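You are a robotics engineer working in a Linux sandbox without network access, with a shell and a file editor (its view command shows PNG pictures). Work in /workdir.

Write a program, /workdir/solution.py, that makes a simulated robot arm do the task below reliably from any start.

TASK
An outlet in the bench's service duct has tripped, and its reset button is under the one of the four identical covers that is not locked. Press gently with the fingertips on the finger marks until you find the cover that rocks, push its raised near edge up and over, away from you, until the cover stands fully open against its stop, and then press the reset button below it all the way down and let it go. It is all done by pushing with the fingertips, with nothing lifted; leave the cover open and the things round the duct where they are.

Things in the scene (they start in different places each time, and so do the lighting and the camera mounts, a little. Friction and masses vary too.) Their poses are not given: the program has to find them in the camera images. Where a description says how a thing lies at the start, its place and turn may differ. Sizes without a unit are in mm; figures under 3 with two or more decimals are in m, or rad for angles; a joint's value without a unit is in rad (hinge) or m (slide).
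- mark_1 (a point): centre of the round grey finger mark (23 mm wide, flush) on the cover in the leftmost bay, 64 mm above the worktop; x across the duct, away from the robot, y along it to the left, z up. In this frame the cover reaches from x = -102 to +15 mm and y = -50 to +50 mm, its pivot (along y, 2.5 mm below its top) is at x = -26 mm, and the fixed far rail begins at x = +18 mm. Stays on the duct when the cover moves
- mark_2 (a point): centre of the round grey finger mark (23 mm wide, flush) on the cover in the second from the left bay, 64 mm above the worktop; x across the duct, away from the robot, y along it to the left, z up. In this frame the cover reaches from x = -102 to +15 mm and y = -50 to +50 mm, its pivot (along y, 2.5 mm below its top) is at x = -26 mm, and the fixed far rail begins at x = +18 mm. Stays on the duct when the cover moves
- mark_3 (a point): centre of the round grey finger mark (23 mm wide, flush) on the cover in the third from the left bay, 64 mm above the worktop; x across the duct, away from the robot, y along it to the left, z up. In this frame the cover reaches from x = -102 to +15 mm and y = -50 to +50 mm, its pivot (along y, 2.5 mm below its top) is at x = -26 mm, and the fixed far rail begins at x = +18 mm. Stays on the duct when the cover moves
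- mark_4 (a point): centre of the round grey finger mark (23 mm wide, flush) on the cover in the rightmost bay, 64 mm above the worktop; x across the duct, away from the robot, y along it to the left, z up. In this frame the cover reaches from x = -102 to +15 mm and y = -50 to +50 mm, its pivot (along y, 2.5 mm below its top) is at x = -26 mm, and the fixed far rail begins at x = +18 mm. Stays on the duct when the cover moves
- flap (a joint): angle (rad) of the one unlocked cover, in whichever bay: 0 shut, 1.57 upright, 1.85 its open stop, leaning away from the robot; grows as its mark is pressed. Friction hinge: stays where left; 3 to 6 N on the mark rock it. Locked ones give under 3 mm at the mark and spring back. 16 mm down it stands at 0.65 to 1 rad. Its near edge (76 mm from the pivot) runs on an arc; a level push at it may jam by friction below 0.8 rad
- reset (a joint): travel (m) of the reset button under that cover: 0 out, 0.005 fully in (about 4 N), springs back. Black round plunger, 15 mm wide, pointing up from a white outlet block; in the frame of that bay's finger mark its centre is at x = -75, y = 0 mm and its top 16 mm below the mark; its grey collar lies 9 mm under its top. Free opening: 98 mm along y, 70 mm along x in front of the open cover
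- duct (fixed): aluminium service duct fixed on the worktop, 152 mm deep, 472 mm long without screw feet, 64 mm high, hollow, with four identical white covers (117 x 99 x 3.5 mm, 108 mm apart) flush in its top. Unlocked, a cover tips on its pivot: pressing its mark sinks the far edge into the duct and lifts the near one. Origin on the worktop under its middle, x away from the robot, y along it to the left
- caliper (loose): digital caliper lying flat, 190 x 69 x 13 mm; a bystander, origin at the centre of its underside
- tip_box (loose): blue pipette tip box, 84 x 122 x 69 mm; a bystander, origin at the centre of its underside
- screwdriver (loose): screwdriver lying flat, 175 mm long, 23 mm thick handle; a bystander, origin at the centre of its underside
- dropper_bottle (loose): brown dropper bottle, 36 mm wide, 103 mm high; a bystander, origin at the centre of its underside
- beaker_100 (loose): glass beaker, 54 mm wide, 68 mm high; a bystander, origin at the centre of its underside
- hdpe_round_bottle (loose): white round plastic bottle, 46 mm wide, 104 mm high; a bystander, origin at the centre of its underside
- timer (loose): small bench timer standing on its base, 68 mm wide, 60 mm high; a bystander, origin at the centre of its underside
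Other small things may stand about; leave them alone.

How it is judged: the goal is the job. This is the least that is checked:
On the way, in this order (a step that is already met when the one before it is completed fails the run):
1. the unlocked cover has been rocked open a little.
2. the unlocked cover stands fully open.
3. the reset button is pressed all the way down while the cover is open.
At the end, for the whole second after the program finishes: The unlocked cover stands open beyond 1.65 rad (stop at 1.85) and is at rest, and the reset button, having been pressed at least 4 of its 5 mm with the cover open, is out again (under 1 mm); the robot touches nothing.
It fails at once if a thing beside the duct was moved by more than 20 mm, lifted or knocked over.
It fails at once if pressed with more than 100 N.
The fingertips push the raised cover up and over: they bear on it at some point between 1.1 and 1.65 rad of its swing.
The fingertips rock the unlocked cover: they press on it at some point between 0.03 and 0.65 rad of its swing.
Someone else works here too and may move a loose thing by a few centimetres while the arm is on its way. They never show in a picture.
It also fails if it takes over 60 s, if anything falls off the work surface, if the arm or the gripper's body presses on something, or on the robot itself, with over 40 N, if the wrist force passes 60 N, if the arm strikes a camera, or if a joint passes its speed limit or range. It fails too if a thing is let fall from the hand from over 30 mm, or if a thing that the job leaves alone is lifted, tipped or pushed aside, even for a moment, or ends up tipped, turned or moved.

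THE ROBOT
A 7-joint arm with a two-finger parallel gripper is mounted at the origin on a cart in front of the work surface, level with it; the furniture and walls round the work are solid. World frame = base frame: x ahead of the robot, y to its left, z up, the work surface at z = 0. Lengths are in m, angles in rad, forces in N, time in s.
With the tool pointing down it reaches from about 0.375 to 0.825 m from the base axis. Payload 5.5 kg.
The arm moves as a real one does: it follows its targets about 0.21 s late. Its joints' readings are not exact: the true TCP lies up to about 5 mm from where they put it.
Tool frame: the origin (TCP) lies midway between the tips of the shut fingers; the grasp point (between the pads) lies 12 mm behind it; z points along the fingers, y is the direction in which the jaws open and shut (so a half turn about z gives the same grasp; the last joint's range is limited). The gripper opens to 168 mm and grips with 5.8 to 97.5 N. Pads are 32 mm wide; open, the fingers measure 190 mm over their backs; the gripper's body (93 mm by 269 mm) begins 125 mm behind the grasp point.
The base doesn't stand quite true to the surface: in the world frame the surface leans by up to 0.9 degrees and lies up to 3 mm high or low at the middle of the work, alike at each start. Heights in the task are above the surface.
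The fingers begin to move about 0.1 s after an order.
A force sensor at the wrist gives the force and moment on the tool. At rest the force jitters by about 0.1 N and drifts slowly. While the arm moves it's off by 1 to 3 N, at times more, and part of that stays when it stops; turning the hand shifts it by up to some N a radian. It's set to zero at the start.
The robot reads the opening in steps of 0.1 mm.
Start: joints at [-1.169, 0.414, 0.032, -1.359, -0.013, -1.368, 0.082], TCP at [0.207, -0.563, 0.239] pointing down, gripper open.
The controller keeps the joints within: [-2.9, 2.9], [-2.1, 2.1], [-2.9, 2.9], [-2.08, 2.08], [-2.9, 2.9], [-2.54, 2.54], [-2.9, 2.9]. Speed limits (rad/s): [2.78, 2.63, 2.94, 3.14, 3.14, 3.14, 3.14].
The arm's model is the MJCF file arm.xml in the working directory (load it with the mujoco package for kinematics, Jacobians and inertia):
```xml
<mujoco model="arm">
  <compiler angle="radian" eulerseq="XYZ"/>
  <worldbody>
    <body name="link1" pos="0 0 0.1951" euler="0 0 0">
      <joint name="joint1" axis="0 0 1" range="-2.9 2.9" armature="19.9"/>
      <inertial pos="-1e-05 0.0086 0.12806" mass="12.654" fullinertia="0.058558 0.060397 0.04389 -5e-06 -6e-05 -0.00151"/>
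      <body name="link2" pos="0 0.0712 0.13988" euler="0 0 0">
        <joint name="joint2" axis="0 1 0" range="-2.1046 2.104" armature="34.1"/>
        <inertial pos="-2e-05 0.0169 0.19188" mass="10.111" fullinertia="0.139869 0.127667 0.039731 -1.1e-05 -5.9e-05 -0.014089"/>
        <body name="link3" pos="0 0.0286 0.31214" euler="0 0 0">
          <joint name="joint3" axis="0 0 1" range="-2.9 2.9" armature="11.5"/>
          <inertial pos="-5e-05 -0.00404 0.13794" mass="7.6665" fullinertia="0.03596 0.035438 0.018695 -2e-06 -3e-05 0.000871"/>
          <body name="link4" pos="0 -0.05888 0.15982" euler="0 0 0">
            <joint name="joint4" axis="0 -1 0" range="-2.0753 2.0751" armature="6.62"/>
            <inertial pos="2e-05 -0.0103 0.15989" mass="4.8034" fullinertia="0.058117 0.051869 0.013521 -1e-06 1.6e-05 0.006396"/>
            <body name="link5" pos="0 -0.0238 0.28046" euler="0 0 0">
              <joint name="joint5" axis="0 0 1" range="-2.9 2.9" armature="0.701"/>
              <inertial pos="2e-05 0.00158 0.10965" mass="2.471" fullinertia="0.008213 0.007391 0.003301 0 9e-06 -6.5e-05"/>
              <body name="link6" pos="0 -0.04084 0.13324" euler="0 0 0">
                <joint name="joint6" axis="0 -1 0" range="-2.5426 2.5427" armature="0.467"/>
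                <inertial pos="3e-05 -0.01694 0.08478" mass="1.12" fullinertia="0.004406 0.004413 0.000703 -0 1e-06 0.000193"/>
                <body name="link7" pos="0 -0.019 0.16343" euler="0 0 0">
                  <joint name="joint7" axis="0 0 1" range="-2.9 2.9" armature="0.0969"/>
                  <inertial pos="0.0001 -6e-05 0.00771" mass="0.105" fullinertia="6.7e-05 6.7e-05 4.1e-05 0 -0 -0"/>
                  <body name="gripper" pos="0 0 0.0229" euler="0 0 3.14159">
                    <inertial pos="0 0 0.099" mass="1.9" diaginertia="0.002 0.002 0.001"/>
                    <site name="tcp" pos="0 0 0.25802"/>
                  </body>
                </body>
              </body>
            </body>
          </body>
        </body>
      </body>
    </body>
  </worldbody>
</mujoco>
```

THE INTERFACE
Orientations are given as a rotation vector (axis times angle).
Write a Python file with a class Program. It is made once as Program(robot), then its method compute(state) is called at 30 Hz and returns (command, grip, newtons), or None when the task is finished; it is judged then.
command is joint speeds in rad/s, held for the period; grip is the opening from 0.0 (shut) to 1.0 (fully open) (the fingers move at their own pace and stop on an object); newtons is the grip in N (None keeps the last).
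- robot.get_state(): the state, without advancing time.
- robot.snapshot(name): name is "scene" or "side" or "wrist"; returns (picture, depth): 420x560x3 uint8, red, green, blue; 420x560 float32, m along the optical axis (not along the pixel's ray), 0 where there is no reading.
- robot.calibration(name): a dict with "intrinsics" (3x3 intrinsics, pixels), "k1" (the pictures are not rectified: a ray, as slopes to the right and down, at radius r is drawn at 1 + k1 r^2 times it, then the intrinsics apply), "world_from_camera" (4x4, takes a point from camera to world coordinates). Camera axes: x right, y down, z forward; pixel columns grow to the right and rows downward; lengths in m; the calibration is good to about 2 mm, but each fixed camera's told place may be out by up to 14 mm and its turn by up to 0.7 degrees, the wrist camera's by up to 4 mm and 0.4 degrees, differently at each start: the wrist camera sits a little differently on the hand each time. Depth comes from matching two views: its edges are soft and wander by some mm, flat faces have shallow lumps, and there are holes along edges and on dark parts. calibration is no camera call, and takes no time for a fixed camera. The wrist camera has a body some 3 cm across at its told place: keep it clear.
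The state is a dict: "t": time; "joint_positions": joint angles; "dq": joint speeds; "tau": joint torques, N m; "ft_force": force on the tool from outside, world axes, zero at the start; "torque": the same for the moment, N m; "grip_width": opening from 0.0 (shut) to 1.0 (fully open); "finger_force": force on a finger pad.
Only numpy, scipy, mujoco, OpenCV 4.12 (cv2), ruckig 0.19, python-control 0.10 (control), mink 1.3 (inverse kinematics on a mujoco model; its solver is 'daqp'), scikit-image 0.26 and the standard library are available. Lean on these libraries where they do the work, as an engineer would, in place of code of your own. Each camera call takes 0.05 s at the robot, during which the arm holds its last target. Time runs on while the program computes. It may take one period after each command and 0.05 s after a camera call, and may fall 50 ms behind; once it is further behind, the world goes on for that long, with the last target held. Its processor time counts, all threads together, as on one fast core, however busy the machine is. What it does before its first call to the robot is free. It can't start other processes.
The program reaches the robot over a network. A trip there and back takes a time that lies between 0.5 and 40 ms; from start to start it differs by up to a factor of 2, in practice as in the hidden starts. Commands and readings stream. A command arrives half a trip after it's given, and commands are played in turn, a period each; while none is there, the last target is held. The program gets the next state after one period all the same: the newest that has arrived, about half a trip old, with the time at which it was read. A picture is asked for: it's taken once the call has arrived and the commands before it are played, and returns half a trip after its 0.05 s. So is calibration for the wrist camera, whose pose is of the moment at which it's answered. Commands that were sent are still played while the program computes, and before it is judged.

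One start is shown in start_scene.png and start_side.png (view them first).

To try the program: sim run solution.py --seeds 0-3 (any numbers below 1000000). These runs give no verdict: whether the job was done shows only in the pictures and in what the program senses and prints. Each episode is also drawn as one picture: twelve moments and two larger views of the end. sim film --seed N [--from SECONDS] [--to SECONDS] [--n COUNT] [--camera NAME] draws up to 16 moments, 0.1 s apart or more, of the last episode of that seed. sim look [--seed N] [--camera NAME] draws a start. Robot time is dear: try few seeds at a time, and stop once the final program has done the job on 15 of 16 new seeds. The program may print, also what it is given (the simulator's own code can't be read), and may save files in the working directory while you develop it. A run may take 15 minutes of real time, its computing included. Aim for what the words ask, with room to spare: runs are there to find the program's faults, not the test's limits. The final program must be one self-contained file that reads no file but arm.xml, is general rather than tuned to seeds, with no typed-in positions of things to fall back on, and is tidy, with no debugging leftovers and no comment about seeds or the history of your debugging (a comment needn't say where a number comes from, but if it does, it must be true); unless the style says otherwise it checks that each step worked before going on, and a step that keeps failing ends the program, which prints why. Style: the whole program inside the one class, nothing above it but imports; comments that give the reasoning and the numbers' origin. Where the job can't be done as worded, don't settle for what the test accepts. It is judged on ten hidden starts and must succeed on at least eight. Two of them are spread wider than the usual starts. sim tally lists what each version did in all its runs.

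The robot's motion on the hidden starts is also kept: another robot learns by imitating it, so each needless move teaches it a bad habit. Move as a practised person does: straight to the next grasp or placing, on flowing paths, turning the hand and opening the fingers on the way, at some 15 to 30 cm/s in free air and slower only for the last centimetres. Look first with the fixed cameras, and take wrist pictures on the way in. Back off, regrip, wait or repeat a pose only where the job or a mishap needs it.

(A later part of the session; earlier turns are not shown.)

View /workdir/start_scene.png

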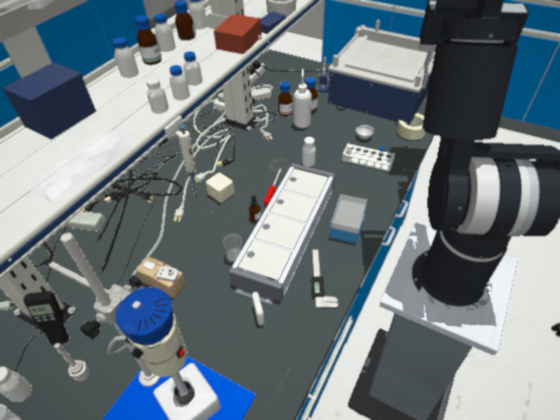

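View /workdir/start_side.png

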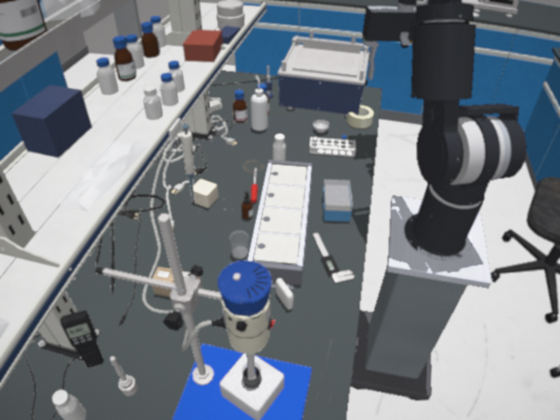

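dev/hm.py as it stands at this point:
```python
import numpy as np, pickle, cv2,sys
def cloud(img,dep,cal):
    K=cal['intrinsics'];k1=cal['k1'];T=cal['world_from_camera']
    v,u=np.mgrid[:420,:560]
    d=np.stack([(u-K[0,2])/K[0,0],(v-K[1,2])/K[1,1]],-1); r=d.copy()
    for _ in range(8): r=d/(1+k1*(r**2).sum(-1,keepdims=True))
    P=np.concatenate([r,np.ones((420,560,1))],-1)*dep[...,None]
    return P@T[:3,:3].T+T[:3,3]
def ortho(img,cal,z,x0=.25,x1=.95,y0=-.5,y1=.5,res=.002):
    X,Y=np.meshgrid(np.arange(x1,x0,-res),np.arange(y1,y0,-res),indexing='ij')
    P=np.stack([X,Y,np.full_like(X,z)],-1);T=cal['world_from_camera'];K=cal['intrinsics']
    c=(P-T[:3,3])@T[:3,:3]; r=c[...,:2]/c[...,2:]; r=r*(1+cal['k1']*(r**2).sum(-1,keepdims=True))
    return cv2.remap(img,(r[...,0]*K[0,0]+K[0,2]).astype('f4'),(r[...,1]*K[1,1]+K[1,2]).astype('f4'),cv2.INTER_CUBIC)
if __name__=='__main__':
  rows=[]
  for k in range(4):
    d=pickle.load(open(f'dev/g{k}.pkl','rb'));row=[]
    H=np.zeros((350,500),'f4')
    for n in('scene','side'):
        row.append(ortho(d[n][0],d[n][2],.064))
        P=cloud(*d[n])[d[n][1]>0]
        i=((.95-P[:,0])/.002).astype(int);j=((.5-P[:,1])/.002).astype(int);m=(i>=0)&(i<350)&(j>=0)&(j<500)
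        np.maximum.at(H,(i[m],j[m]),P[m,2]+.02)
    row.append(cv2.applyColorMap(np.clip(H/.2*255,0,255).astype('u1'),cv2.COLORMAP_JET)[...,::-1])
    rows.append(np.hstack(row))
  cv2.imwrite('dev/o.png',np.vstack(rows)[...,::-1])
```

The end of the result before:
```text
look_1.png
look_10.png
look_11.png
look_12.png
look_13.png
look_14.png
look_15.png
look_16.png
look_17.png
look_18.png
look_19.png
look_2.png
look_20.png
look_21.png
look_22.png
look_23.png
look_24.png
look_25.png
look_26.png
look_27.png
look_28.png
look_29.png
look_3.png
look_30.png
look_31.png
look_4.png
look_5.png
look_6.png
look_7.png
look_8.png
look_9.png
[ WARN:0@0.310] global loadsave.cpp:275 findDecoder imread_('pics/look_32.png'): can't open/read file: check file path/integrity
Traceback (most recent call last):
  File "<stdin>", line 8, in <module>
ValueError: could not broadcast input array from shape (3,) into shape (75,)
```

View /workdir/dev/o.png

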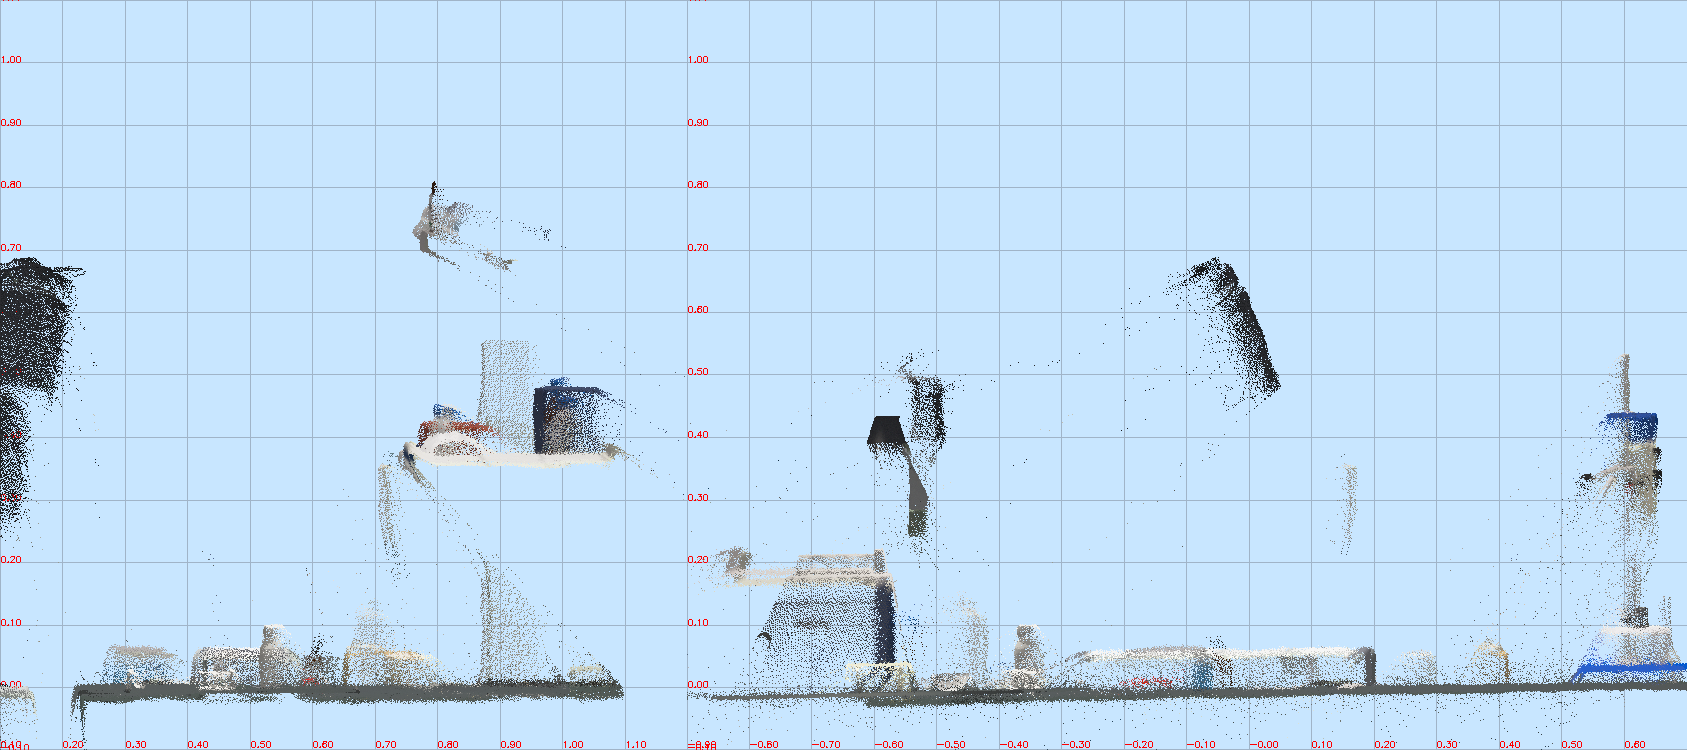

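```bash
cd /workdir; sim look --seed 32 --camera scene; python - <<'E'
import sys; sys.path.insert(0,'dev')
from hm import *
d=pickle.load(open('dev/g2.pkl','rb'))
ims=[]
for s in range(4,32):
    im=cv2.imread(f'pics/look_{s}.png')
    o=ortho(im,d['scene'][2],.064,.25,.8,-.45,.45,.0025)[:220,:360].copy()
    for x in(.4,.5,.6,.7): o[int((.8-x)/.0025),::4]=(0,0,255)
    cv2.putText(o,str(s),(3,15),0,.5,(0,255,255))
    ims.append(o)
print(im.shape)
cv2.imwrite('dev/o.png',np.vstack([np.hstack(ims[i:i+4]) for i in range(0,28,4)]))
E
```

View /workdir/dev/o.png

```text
picture: /workdir/pics/look_32.png
(420, 560, 3)
```

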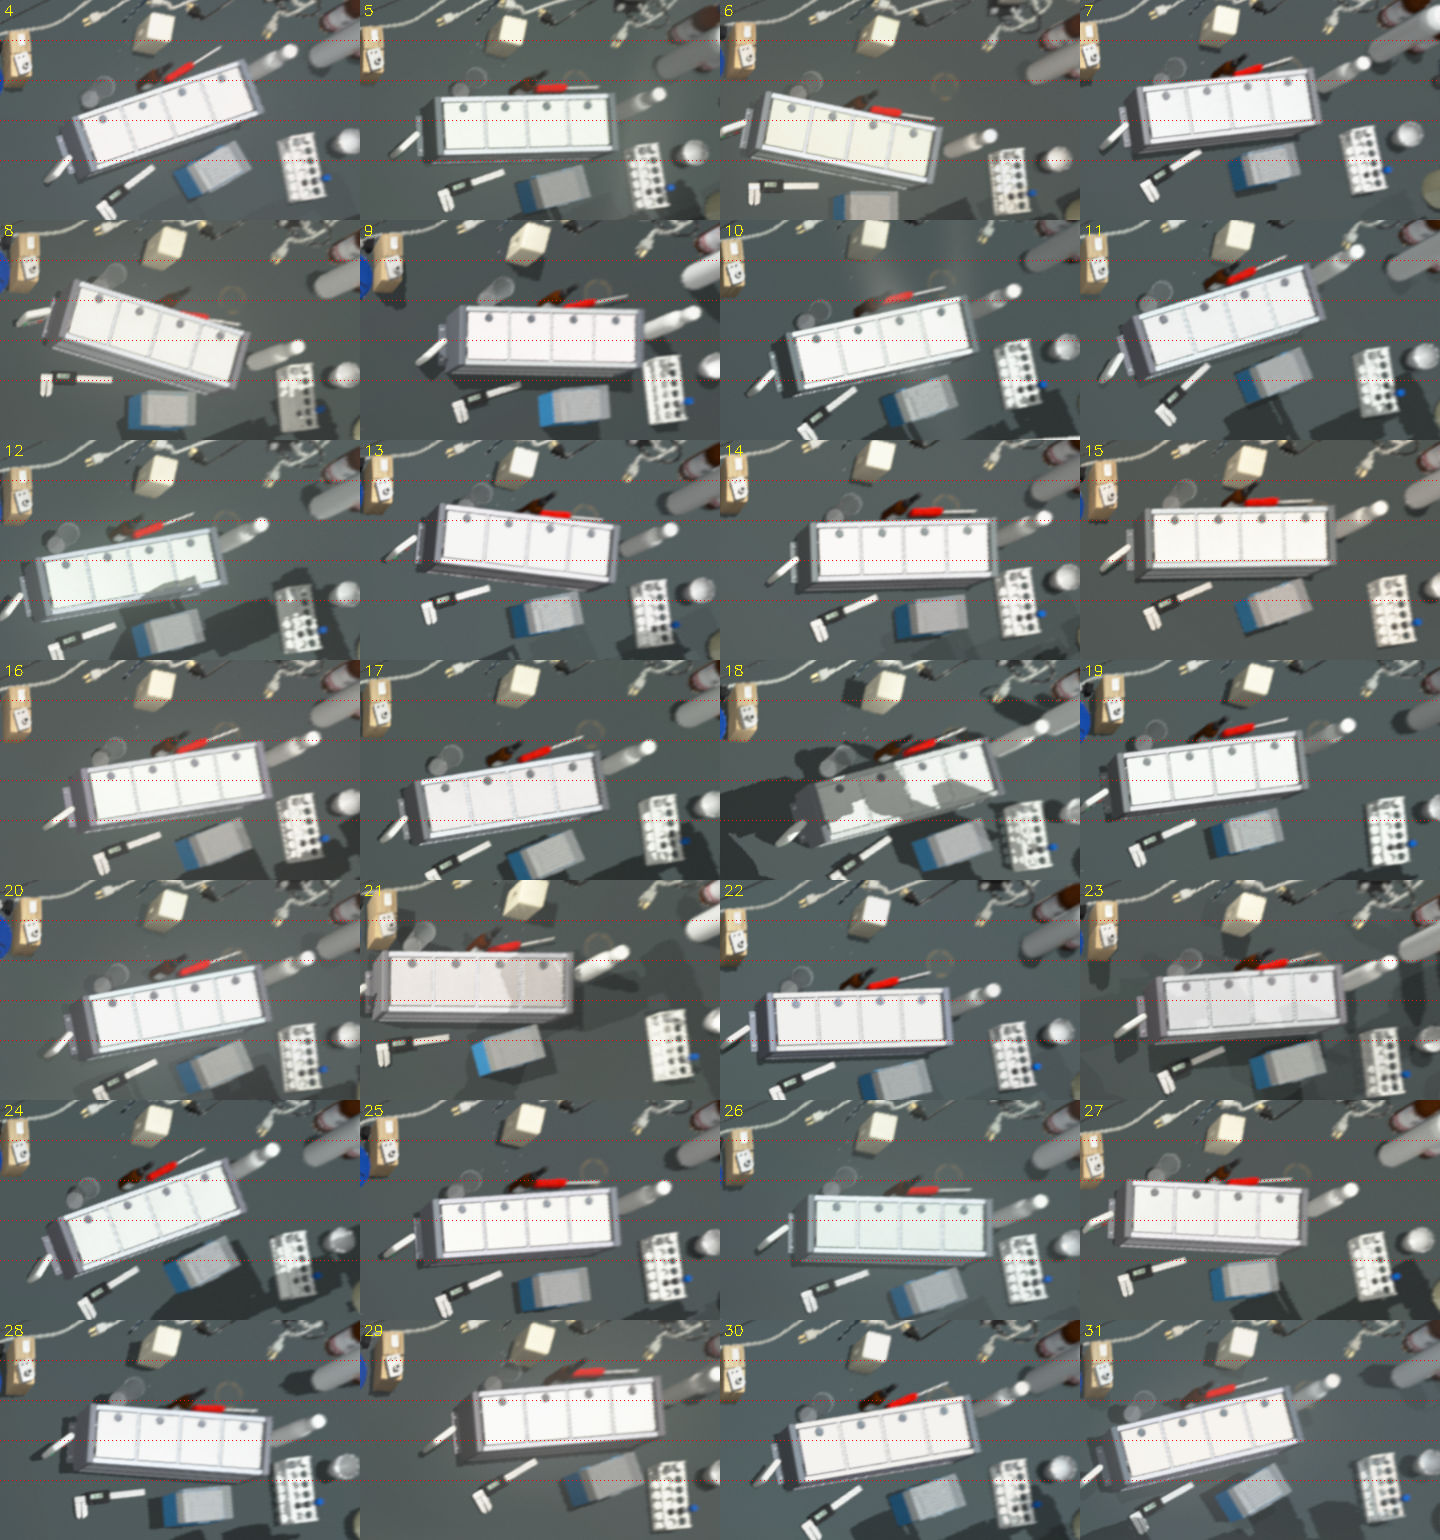

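```bash
cd /workdir; cat > dev/exp1.py <<'E'
import numpy as np, cv2, mujoco, pickle, time
from scipy.spatial.transform import Rotation as Rot
class Program:
    DT=1/30
    def __init__(s, robot):
        s.robot=robot
        s.m=mujoco.MjModel.from_xml_path('arm.xml'); s.d=mujoco.MjData(s.m)
        s.log=[]; s.pics=[]; s.plan=s.job()
    def fk(s,q):
        s.d.qpos[:]=q; mujoco.mj_kinematics(s.m,s.d); mujoco.mj_comPos(s.m,s.d)
        return s.d.site_xpos[0].copy(), s.d.site_xmat[0].reshape(3,3).copy()
    def step(s,pose):
        R=Rot.from_euler('ZY',[pose[3],-pose[4]]).as_matrix()@np.array([[0,1,0],[1,0,0],[0,0,-1.]])
        q=s.q.copy();J=np.zeros((6,7));fr=[0,1,3,4,5,6]
        for _ in range(3):
            p,Rc=s.fk(q); mujoco.mj_jacSite(s.m,s.d,J[:3],J[3:],0)
            q[fr]+=np.linalg.solve(J[:,fr],np.r_[pose[:3]-p,Rot.from_matrix(R@Rc.T).as_rotvec()])
        dq=(q-s.q)/s.DT; s.q=q; s.pose=np.array(pose)
        yield dq,0.0,40.
    def compute(s,st):
        s.st=st
        r=next(s.plan,None)
        s.log.append((st,s.q.copy(),s.pose.copy()))
        if r is None: pickle.dump((s.log,s.pics),open('dev/exp1.pkl','wb'))
        return r
    def snap(s,n):
        a=s.robot.get_state(); im,de=s.robot.snapshot(n); b=s.robot.get_state(); c=s.robot.calibration(n)
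        s.pics.append((n,im,de,c,a,b,s.robot.get_state())); return im,de,c
    def move(s,p,T,snapat=()):
        a=s.pose.copy();n=int(T*30)
        for i in range(1,n+1):
            u=i/n; yield from s.step(a+(np.array(p)-a)*u**3*(10-15*u+6*u*u))
            if i in snapat: s.snap('wrist')
    def marks(s,im,cal,z,res,ri,ro):
        X,Y=np.meshgrid(np.arange(.38,.7,res),np.arange(-.35,.42,res),indexing='ij')
        P=np.stack([X,Y,np.full_like(X,z)],-1);T=cal['world_from_camera'];K=cal['intrinsics']
        c=(P-T[:3,3])@T[:3,:3]; r=c[...,:2]/c[...,2:]; r=r*(1+cal['k1']*(r**2).sum(-1,keepdims=True))
        L=cv2.remap(np.log(im.mean(2).astype('f4')+5),(r[...,0]*K[0,0]+K[0,2]).astype('f4'),(r[...,1]*K[1,1]+K[1,2]).astype('f4'),cv2.INTER_LINEAR,borderValue=5)
        sh=lambda dx,dy: cv2.warpAffine(L,np.float32([[1,0,-dy/res],[0,1,-dx/res]]),L.shape[::-1],borderMode=cv2.BORDER_REPLICATE)
        M=np.mean([np.clip(sh(ro*np.cos(a),ro*np.sin(a))-sh(ri*np.cos(a),ri*np.sin(a)),-.3,.3) for a in np.arange(16)*np.pi/8],0)
        return X,Y,cv2.GaussianBlur(M,(0,0),1.5)
    def job(s):
        s.q=s.st['joint_positions'].copy(); p,R=s.fk(s.q)
        s.pose=np.r_[p,np.arctan2(R[1,1],R[0,1]),0]
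        im,de,c=s.snap('scene'); s.snap('side'); s.snap('wrist')
        X,Y,M=s.marks(im,c,.064,.002,.004,.016)
        pk=(M==cv2.dilate(M,np.ones((15,15))))&(M>.12); C=np.c_[X[pk],Y[pk]]; best=(0,)
        for a in C:
            for b in C:
                if b[1]>a[1] and abs(np.linalg.norm(b-a)-.324)<.015:
                    Q=a+np.outer(np.arange(4)/3,b-a); sc=M[np.round((Q[:,0]-.38)/.002).astype(int),np.round((Q[:,1]+.35)/.002).astype(int)].sum()
                    if sc>best[0]: best=(sc,Q)
        Q=best[1]; print(best); e=Q[3]-Q[0]; yaw=np.arctan2(-e[0],e[1])
        yield from s.move([*Q[0],.19,yaw,.1],2.8,(55,70))
        yield from s.move(s.pose,.6)
        im,de,c=s.snap('wrist'); s.snap('scene'); s.snap('side')
        X,Y,M=s.marks(im,c,.062,.001,.009,.014)
        W=[]
        for q in Q[:3]:
            k=np.argmax(M*(np.hypot(X-q[0],Y-q[1])<.04)); W.append([X.flat[k],Y.flat[k]]); print(W[-1],M.flat[k])
        W=np.array(W); e=(W[2]-W[0])/2; yaw=np.arctan2(-e[0],e[1])
        for k in range(4):
            q=W[0]+k*e/np.linalg.norm(e)*.108
            yield from s.move([*q,.078,yaw,.1],1.1)
            yield from s.move(s.pose,.5)
            s.snap('wrist'); f0=s.st['ft_force'][2]
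            while s.st['ft_force'][2]-f0<12 and s.pose[2]>.044:
                yield from s.step(s.pose-[0,0,.008/30,0,0])
            yield from s.move(s.pose,.5)
            s.snap('wrist'); low=s.pose[2]<.0445
            yield from s.move([*q,.15 if low else .085,yaw,.1],.9 if low else .5)
            if low:
                yield from s.move(s.pose,.5); s.snap('wrist');s.snap('scene'); return
E
sim run dev/exp1.py --seeds 5; ls -t pics | head -3
```

```text
seed 5: ran (23.91 s, 0.07 s of it while the program computed)
  peaks (forces smoothed over 0.04 s; joint_speed as a share of its limit): {'wrist_N': 41.9, 'joint_speed': 0.36}
  printed:
    (np.float32(1.0844964), array([[ 0.584     , -0.022     ],
           [ 0.56      ,  0.08266667],
           [ 0.536     ,  0.18733333],
           [ 0.512     ,  0.292     ]]))
    [np.float64(0.5720000000000002), np.float64(-0.012999999999999678)] 0.22277412
    [np.float64(0.5490000000000002), np.float64(0.09200000000000041)] 0.20305796
    [np.float64(0.5640000000000002), np.float64(0.2020000000000005)] 0.13931322
seed 5 drawn, picture: /workdir/pics/film_5_5.png
1 run
film_5_5.png
look_32.png
look_31.png
```

View /workdir/pics/film_5_5.png

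```bash
cd /workdir; python -c "import matplotlib; print(matplotlib.__version__)"; python - <<'E'
import pickle,numpy as np,cv2
log,pics=pickle.load(open('dev/exp1.pkl','rb'))
ims=[p[1][...,::-1] for p in pics]
while len(ims)%4: ims.append(ims[0]*0)
cv2.imwrite('dev/o.png',np.vstack([np.hstack(ims[i:i+4]) for i in range(0,len(ims),4)]))
for p in pics: print(p[0],p[4]['t'],p[5]['t'],p[6]['t'])
E
```

View /workdir/dev/o.png

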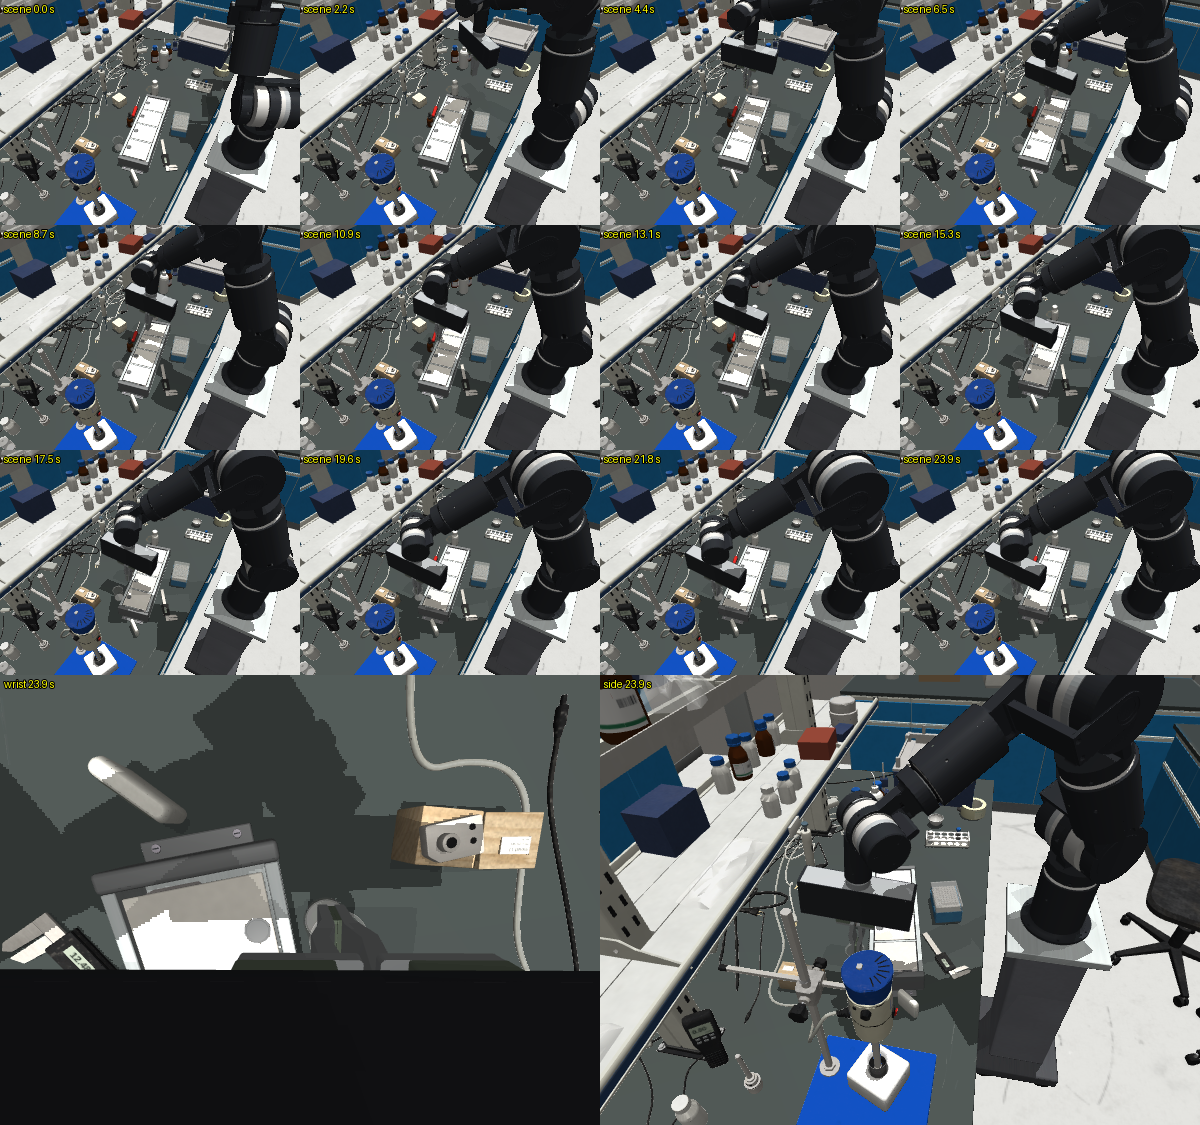

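```text
3.11.2
scene 0.0 0.0583 0.0583
side 0.0583 0.1167 0.1167
wrist 0.1167 0.175 0.1833
wrist 2.0167 2.0833 2.0833
wrist 2.5833 2.6417 2.65
wrist 3.7167 3.775 3.7833
scene 3.7833 3.8417 3.8417
side 3.8417 3.9 3.9
wrist 5.5667 5.6333 5.6417
wrist 8.4417 8.5083 8.5167
wrist 10.6167 10.675 10.6833
wrist 13.2833 13.3417 13.35
wrist 15.45 15.5083 15.5167
wrist 17.9167 17.9833 17.9917
wrist 20.0917 20.1583 20.1667
wrist 22.0333 22.1 22.1
```

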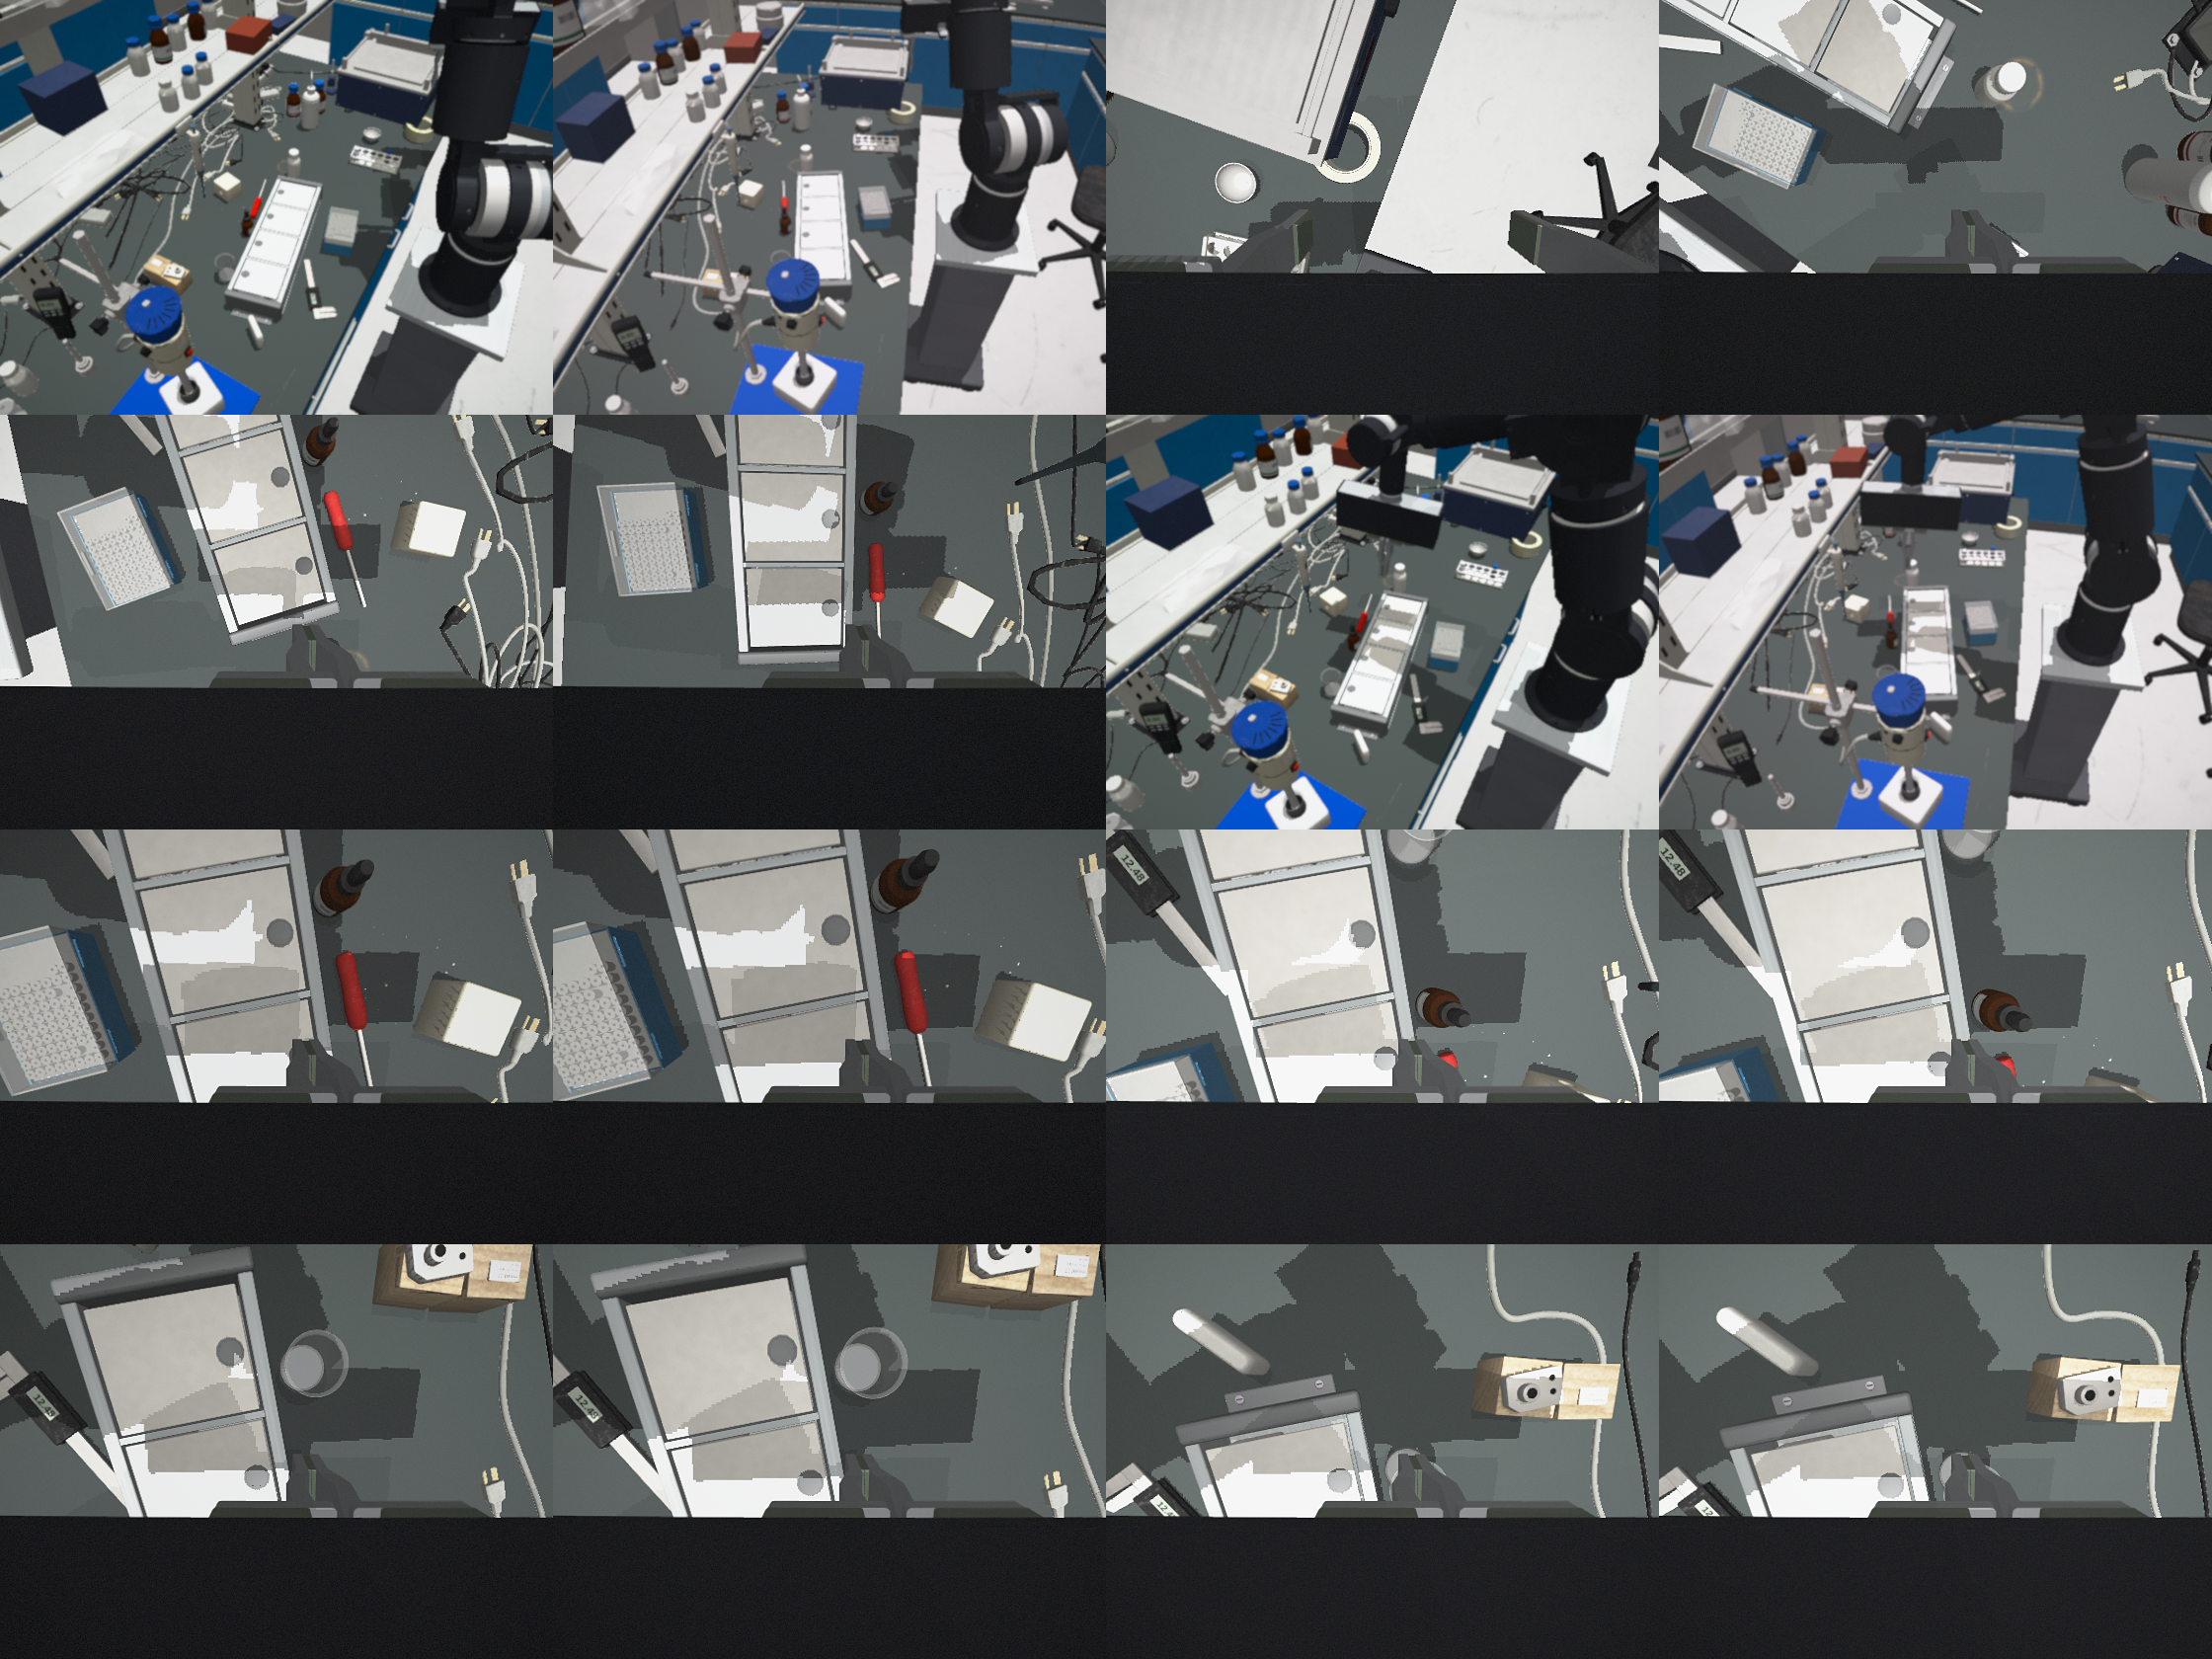

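```bash
cd /workdir; cat > dev/an1.py <<'E'
import pickle,numpy as np,cv2,mujoco,sys
sys.path.insert(0,'dev')
from hm import *
import matplotlib; matplotlib.use('Agg'); import matplotlib.pyplot as plt
np.set_printoptions(precision=4,suppress=True)
log,pics=pickle.load(open('dev/exp1.pkl','rb'))
m=mujoco.MjModel.from_xml_path('arm.xml');D=mujoco.MjData(m)
def fk(q):
    D.qpos[:]=q;mujoco.mj_kinematics(m,D);T=np.eye(4);T[:3,:3]=D.site_xmat[0].reshape(3,3);T[:3,3]=D.site_xpos[0];return T
t=np.array([l[0]['t'] for l in log]);P=np.array([fk(l[0]['joint_positions'])[:3,3] for l in log]);C=np.array([l[2][:3] for l in log]);F=np.array([l[0]['ft_force'] for l in log])
f,a=plt.subplots(4,2,figsize=(20,16));a=a.ravel()
a[0].plot(t,F);a[0].set_ylim(-5,15);a[1].plot(t,(P-C)*1e3);a[1].set_ylim(-5,5)
for k,(t0,t1) in enumerate([(6.5,9.5),(11.5,14.5)]):
    mm=(t>t0)&(t<t1);a[2+k].plot(t[mm],P[mm,2]*1e3,'.-',t[mm],C[mm,2]*1e3,'.-');a[2+k].set_ylim(55,72);a[2+k].twinx().plot(t[mm],F[mm],'.-',lw=.5)
mm=t<4.5;a[4].plot(t[mm],np.gradient(P[:,1],t)[mm],'.-',t[mm],np.gradient(C[:,1],t)[mm],'.-')
mm=(t>8)&(t<11);a[5].plot(t[mm],np.gradient(P[:,2],t)[mm],'.-',t[mm],np.gradient(C[:,2],t)[mm],'.-')
n,im,de,c,s0,s1,s2=pics[5];T=fk(s1['joint_positions']);Q=(cloud(im,de,c)[de>0]-T[:3,3])@T[:3,:3];col=im[de>0]/255
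mm=(Q[:,2]<.02)&(abs(Q[:,1])<.05);a[6].scatter(Q[mm,1]*1e3,Q[mm,2]*1e3,c=Q[mm,0],s=4,vmin=0.005,vmax=.02,cmap='jet');a[6].set_ylim(-100,15);a[6].set_aspect(1)
a[7].imshow(im[195:290,270:370])
for x in a[:7]:x.grid()
plt.tight_layout();plt.savefig('dev/o.png',dpi=90)
print([round(l[0]['grip_width'],3) for l in log[:60:4]])
E
python dev/an1.py; sim tally
```

View /workdir/dev/o.png

```text
[1.0, 0.991, 0.848, 0.676, 0.501, 0.328, 0.154, 0.017, 0.003, 0.003, 0.003, 0.003, 0.003, 0.003, 0.003]
version 1, dev/grab.py: 4 runs, on seeds 0-3; peak wrist force 0 N, highest fall 0 mm, largest shift of a thing to be left alone 0 mm
version 2, dev/exp1.py: 1 runs, on seeds 5; peak wrist force 42 N, highest fall 0 mm, largest shift of a thing to be left alone 2 mm
The program as it stands hasn't run.
```

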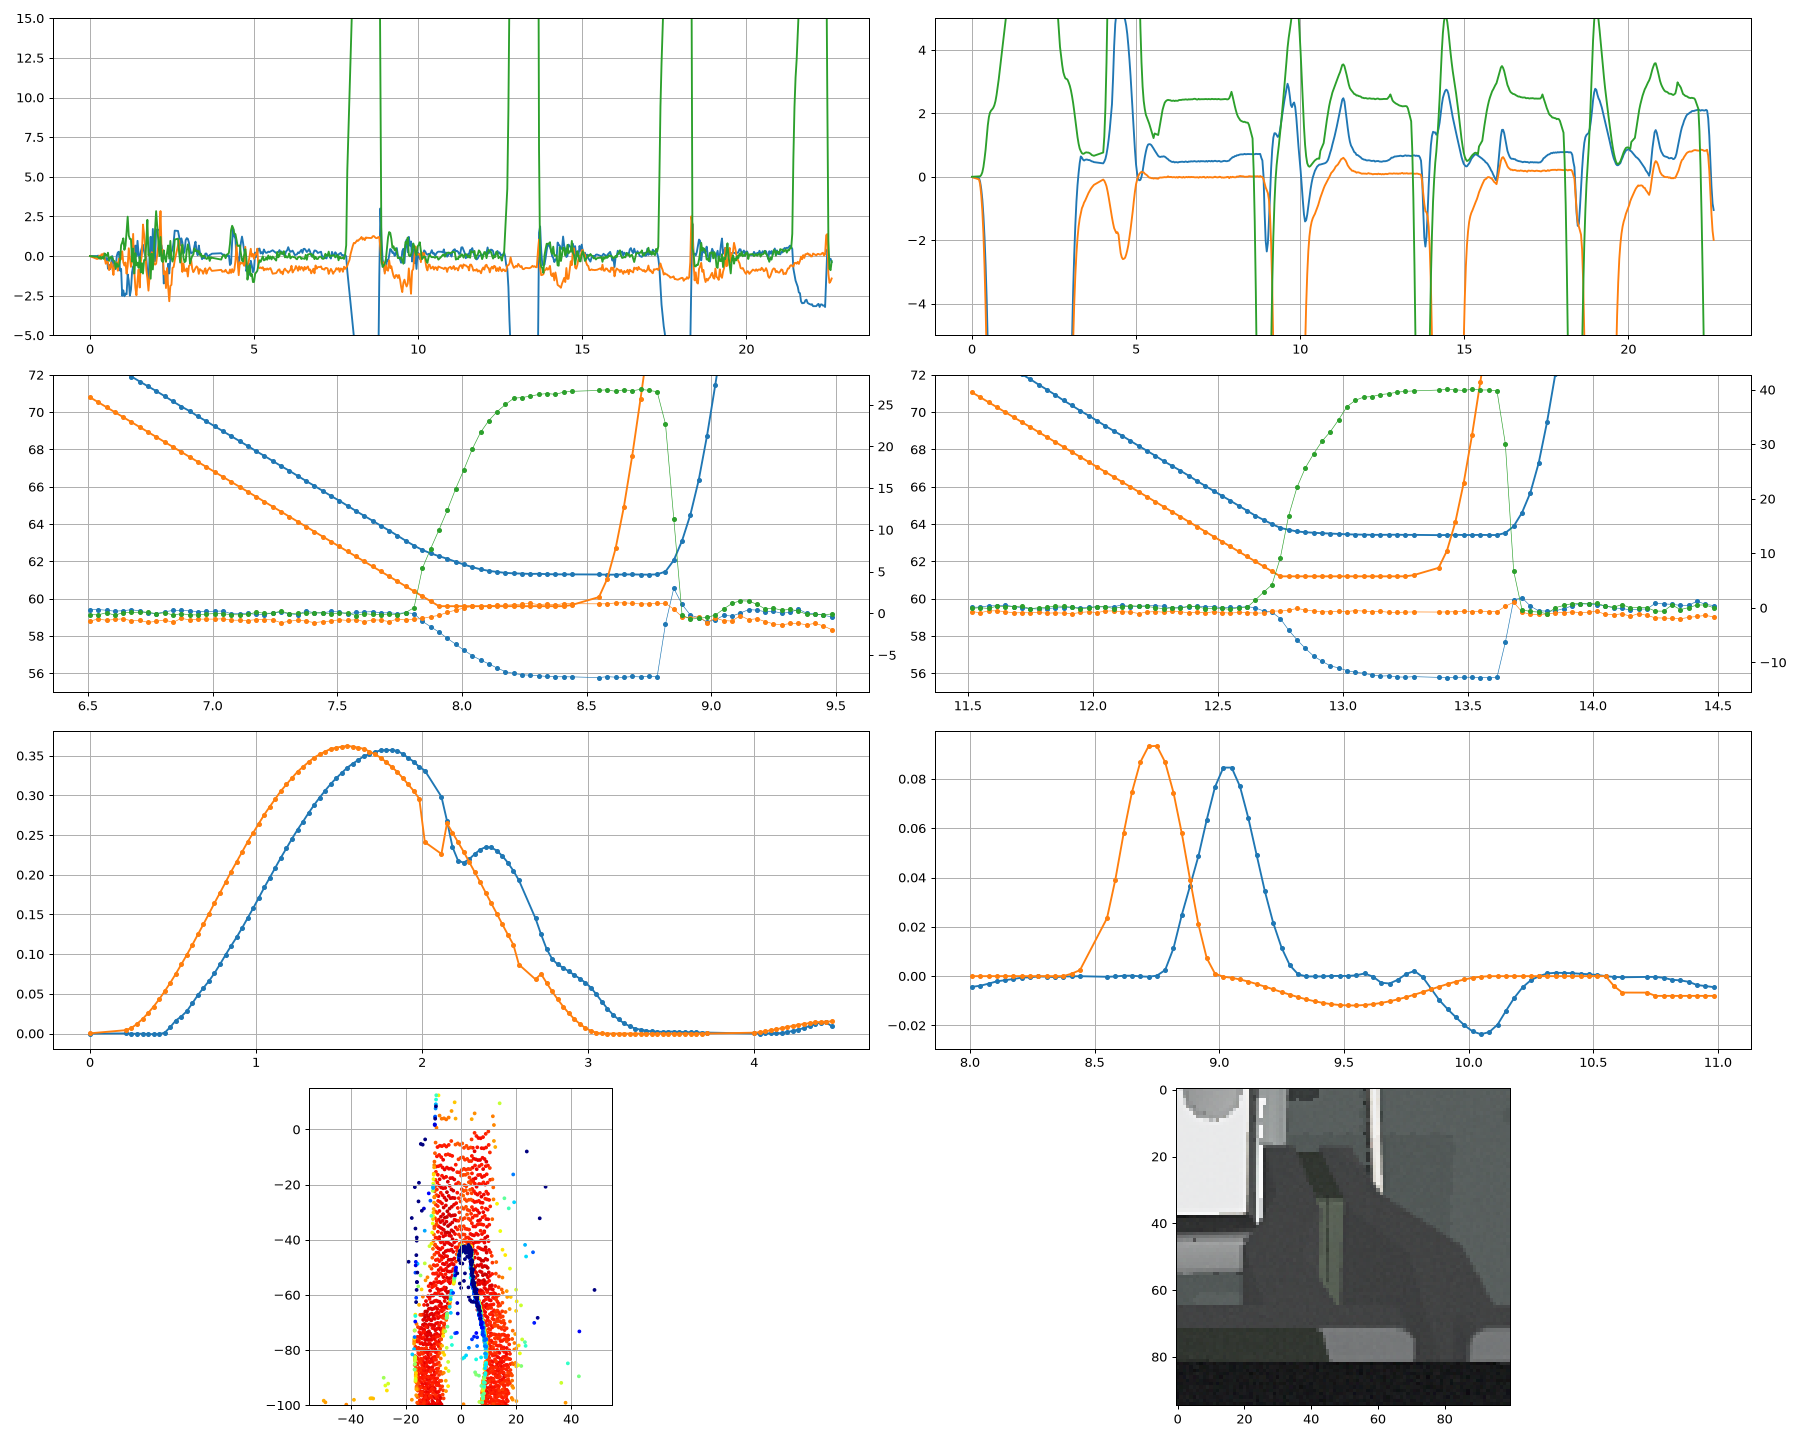

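```bash
cd /workdir; cat > solution.py <<'E'
from collections import deque
from types import SimpleNamespace

import cv2
import mujoco
import numpy as np
from scipy.interpolate import BSpline
from scipy.spatial.transform import Rotation


class Program:
    """Finds the unlocked duct cover by touch, swings it open and presses the reset button.

    The shut fingers are the only tool. They are held with their thin side across the duct, as
    only 44 mm lie between a cover's pivot and the far rail. That also puts the wrist camera on
    the left, so working from right to left it always sees the next mark.

    A pose is (x, y, z, yaw, lean) of the TCP: yaw is the heading of the duct's x axis, and lean
    tips the top of the hand towards the robot. Bay coordinates (x, z) are those of the task: from
    the mark, across the duct and up. Each step is a generator of commands; one that keeps
    failing raises RuntimeError with the reason.
    """

    # The duct, from the task's description.
    TOP = 0.064
    PITCH = 0.108
    PIVOT = np.array([-0.026, -0.0025])
    EDGE_RADIUS = 0.076
    COVER_FACE = 0.0025         # pivot to the cover's top face
    COVER_BACK = 0.001          # pivot to its underside (3.5 mm thick)
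    STOP_ANGLE = 1.85
    LOCK_GIVE = 0.003
    BUTTON = np.array([-0.075, -0.016])
    BUTTON_RADIUS = 0.0075
    BUTTON_TRAVEL = 0.005

    # The robot.
    DT = 1 / 30
    LAG = 7                     # periods from command to reading: 0.21 s and the network
    TIP = 0.010                 # half the thickness of the shut tips, from wrist depth pictures
    SHOULDER = np.array([0, 0, 0.335])      # joint 2, from arm.xml
    HAND = 0.444                # joint 6 to the TCP, from arm.xml
    JOINT_SPEED = 2.0           # under the lowest limit, 2.63 rad/s

    # Choices.
    TRAVEL_SPEED = 0.30
    WORK_SPEED = 0.20
    ACCELERATION = 0.8
    AIM = 0.002                 # TCP beyond the mark: 18 mm of lever, 6 mm clear of the rail
    ROCK_ANGLE = 0.88           # past the 0.8 rad below which a push may jam
    OVERLAP = 0.012             # how far the tips reach under the edge that they push
    BUMP = 25.0                 # more than any step needs, well under the 60 N limit
    TRIES = 3

    def __init__(self, robot):
        self.robot = robot
        self.model = mujoco.MjModel.from_xml_path("arm.xml")
        self.data = mujoco.MjData(self.model)
        self.state = robot.get_state()
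        self.q = np.array(self.state["joint_positions"])    # the joint targets sent so far
        hand = self.hand_at(self.q)
        self.pose = np.r_[hand[:3, 3], np.arctan2(hand[1, 1], hand[0, 1]), 0.0]
        self.velocity = np.zeros(5)
        self.force_zero = np.zeros(3)
        self.wrist = robot.calibration("wrist")
        self.mount = np.linalg.inv(hand) @ self.wrist["world_from_camera"]
        self.marks = None       # world positions, rightmost first
        self.yaw = 0.0
        self.bay = 0
        self.commands = self.job()

    def compute(self, state):
        self.state = state
        try:
            return next(self.commands, None)
        except RuntimeError as reason:
            print("Giving up:", reason)
            return None

    # ------------------------------------------------------------------ the job

    def job(self):
        self.find_duct()
        yield from self.approach()
        yield from self.find_unlocked_cover()
        angle = yield from self.rock_cover()
        for _ in range(self.TRIES):
            if (yield from self.push_cover_over(angle)):
                yield from self.press_reset()
            angle = yield from self.withdraw()
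            if self.pressed and angle > self.STOP_ANGLE - 0.15:
                print(f"Done: cover {4 - self.bay} stands at {angle:.2f} rad, reset pressed.")
                return
        raise RuntimeError(f"the cover will not stay at its stop (seen at {angle:.2f} rad)")
E
cat > dev/timing.py <<'E'
import pickle,numpy as np,cv2,mujoco,sys
sys.path.insert(0,'dev')
from hm import *
np.set_printoptions(precision=4,suppress=True,linewidth=150)
log,pics=pickle.load(open('dev/exp1.pkl','rb'))
m=mujoco.MjModel.from_xml_path('arm.xml');D=mujoco.MjData(m)
def fk(q):
    D.qpos[:]=q;mujoco.mj_kinematics(m,D);T=np.eye(4);T[:3,:3]=D.site_xmat[0].reshape(3,3);T[:3,3]=D.site_xpos[0];return T
mount=np.linalg.inv(fk(pics[2][6]['joint_positions']))@pics[2][3]['world_from_camera']
def find(im,cal,c,z):
    o=ortho(im,cal,z,c[0]-.06,c[0]+.06,c[1]-.06,c[1]+.06,.001)[:120,:120];L=np.log(o.mean(2)+5).astype('f4')
    sh=lambda r,a:np.roll(L,(int(round(r*np.cos(a))),int(round(r*np.sin(a)))),(0,1))
    M=cv2.GaussianBlur(np.mean([np.clip(sh(13,a)-sh(10,a),-.25,.25) for a in np.arange(24)*np.pi/12],0),(0,0),1)[20:-20,20:-20]
    i,j=np.nonzero(M>.9*M.max());return np.array([c[0]+.06-(i.mean()+20)*.001,c[1]+.06-(j.mean()+20)*.001,M.max()])
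for k in (3,4,5):
    n,im,de,c,a,b,e=pics[k]
    for back in (0,.025,.05):
        w=back/(b['t']-a['t']);q=b['joint_positions']*(1-w)+a['joint_positions']*w
        cal=dict(c,world_from_camera=fk(q)@mount);P=cloud(im,de,cal);mm=(np.hypot(P[...,0]-.535,P[...,1]+.02)<.03)&(de>0);z=np.median(P[mm][:,2])
        print(k,back,round(z,4),find(im,cal,(.572,-.013),z),find(im,cal,(.549,.092),z))
for n,im,de,c,a,b,e in pics[3:]:
    if n!='wrist':continue
    Q=cloud(im,de,dict(c,world_from_camera=mount))[de>0]
    mm=(Q[:,2]>-.06)&(Q[:,2]<-.012)&(abs(Q[:,0]-.016)<.008)&(abs(Q[:,1])<.02)
    print(mm.sum(),np.median(Q[mm],0),np.percentile(Q[mm,1],[10,90]).mean().round(4),np.percentile(Q[mm,1],[2,98]))
n,im,de,c,a,b,e=pics[2];Q=cloud(im,de,dict(c,world_from_camera=mount))[de>0]
for s in(-1,1):
    mm=(Q[:,2]>-.036)&(Q[:,2]<-.008)&(abs(Q[:,0])<.01)&(abs(Q[:,1]-s*.084)<.01);print(mm.sum(),np.median(Q[mm],0))
E
python dev/timing.py
```

```text
3 0 0.0576 [0.5657 0.0163 0.192 ] [0.5378 0.0738 0.0483]
3 0.025 0.059 [0.5703 0.0033 0.1932] [0.5334 0.0728 0.0493]
3 0.05 0.0603 [ 0.5745 -0.0105  0.1882] [0.5261 0.0762 0.0492]
4 0 0.3758 [ 0.541  -0.0286  0.078 ] [0.51  0.132 0.   ]
4 0.025 0.3767 [ 0.5406 -0.0327  0.0712] [0.5105 0.132  0.034 ]
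4 0.05 0.3769 [ 0.5379 -0.0373  0.0678] [0.5183 0.1309 0.0376]
5 0 0.3689 [0.566  0.0109 0.0752] [0.5267 0.0553 0.0507]
5 0.025 0.3689 [0.566  0.0109 0.0751] [0.5267 0.0553 0.0516]
5 0.05 0.3689 [0.5666 0.0112 0.0742] [0.5267 0.0553 0.0526]
735 [ 0.0179  0.0022 -0.0432] 0.0003 [-0.0105  0.0137]
712 [ 0.0178  0.002  -0.0432] 0.0001 [-0.0108  0.0136]
735 [ 0.0181  0.002  -0.0433] 0.0001 [-0.0106  0.013 ]
764 [ 0.0179  0.0022 -0.0433] 0.0005 [-0.0105  0.0148]
757 [ 0.0179  0.0023 -0.0432] 0.0005 [-0.0108  0.0147]
743 [ 0.0178  0.0023 -0.0432] 0.0006 [-0.0105  0.0152]
757 [ 0.0179  0.0023 -0.0432] 0.0004 [-0.0108  0.0151]
745 [ 0.0179  0.0022 -0.0432] 0.0004 [-0.0105  0.0146]
758 [ 0.0179  0.0023 -0.0432] 0.0006 [-0.0104  0.0148]
739 [ 0.0179  0.0023 -0.0434] 0.0006 [-0.0106  0.0139]
754 [ 0.0181  0.0022 -0.0434] 0.0005 [-0.0112  0.0156]
247 [ 0.0005 -0.0825 -0.0239]
466 [ 0.0001  0.0841 -0.0227]
```

```bash
cd /workdir; sed -i 's/&(de>0);z=/\&(de>0)\&(P[...,2]<.1);z=/' dev/timing.py; python dev/timing.py | head -9
```

```text
3 0 0.0576 [0.5657 0.0163 0.192 ] [0.5378 0.0738 0.0483]
3 0.025 0.059 [0.5703 0.0033 0.1932] [0.5334 0.0728 0.0493]
3 0.05 0.0603 [ 0.5745 -0.0105  0.1882] [0.5261 0.0762 0.0492]
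4 0 0.0592 [ 0.5773 -0.0033  0.21  ] [0.5483 0.1013 0.2151]
4 0.025 0.0598 [ 0.5755 -0.0085  0.2013] [0.5495 0.0965 0.2108]
4 0.05 0.0603 [ 0.574  -0.0135  0.2084] [0.5503 0.092  0.2149]
5 0 0.0601 [ 0.5733 -0.0133  0.1998] [0.5495 0.0925 0.1875]
5 0.025 0.0601 [ 0.5733 -0.0133  0.1993] [0.5495 0.0925 0.1881]
5 0.05 0.0601 [ 0.5733 -0.0133  0.1987] [0.5495 0.0925 0.1888]
```

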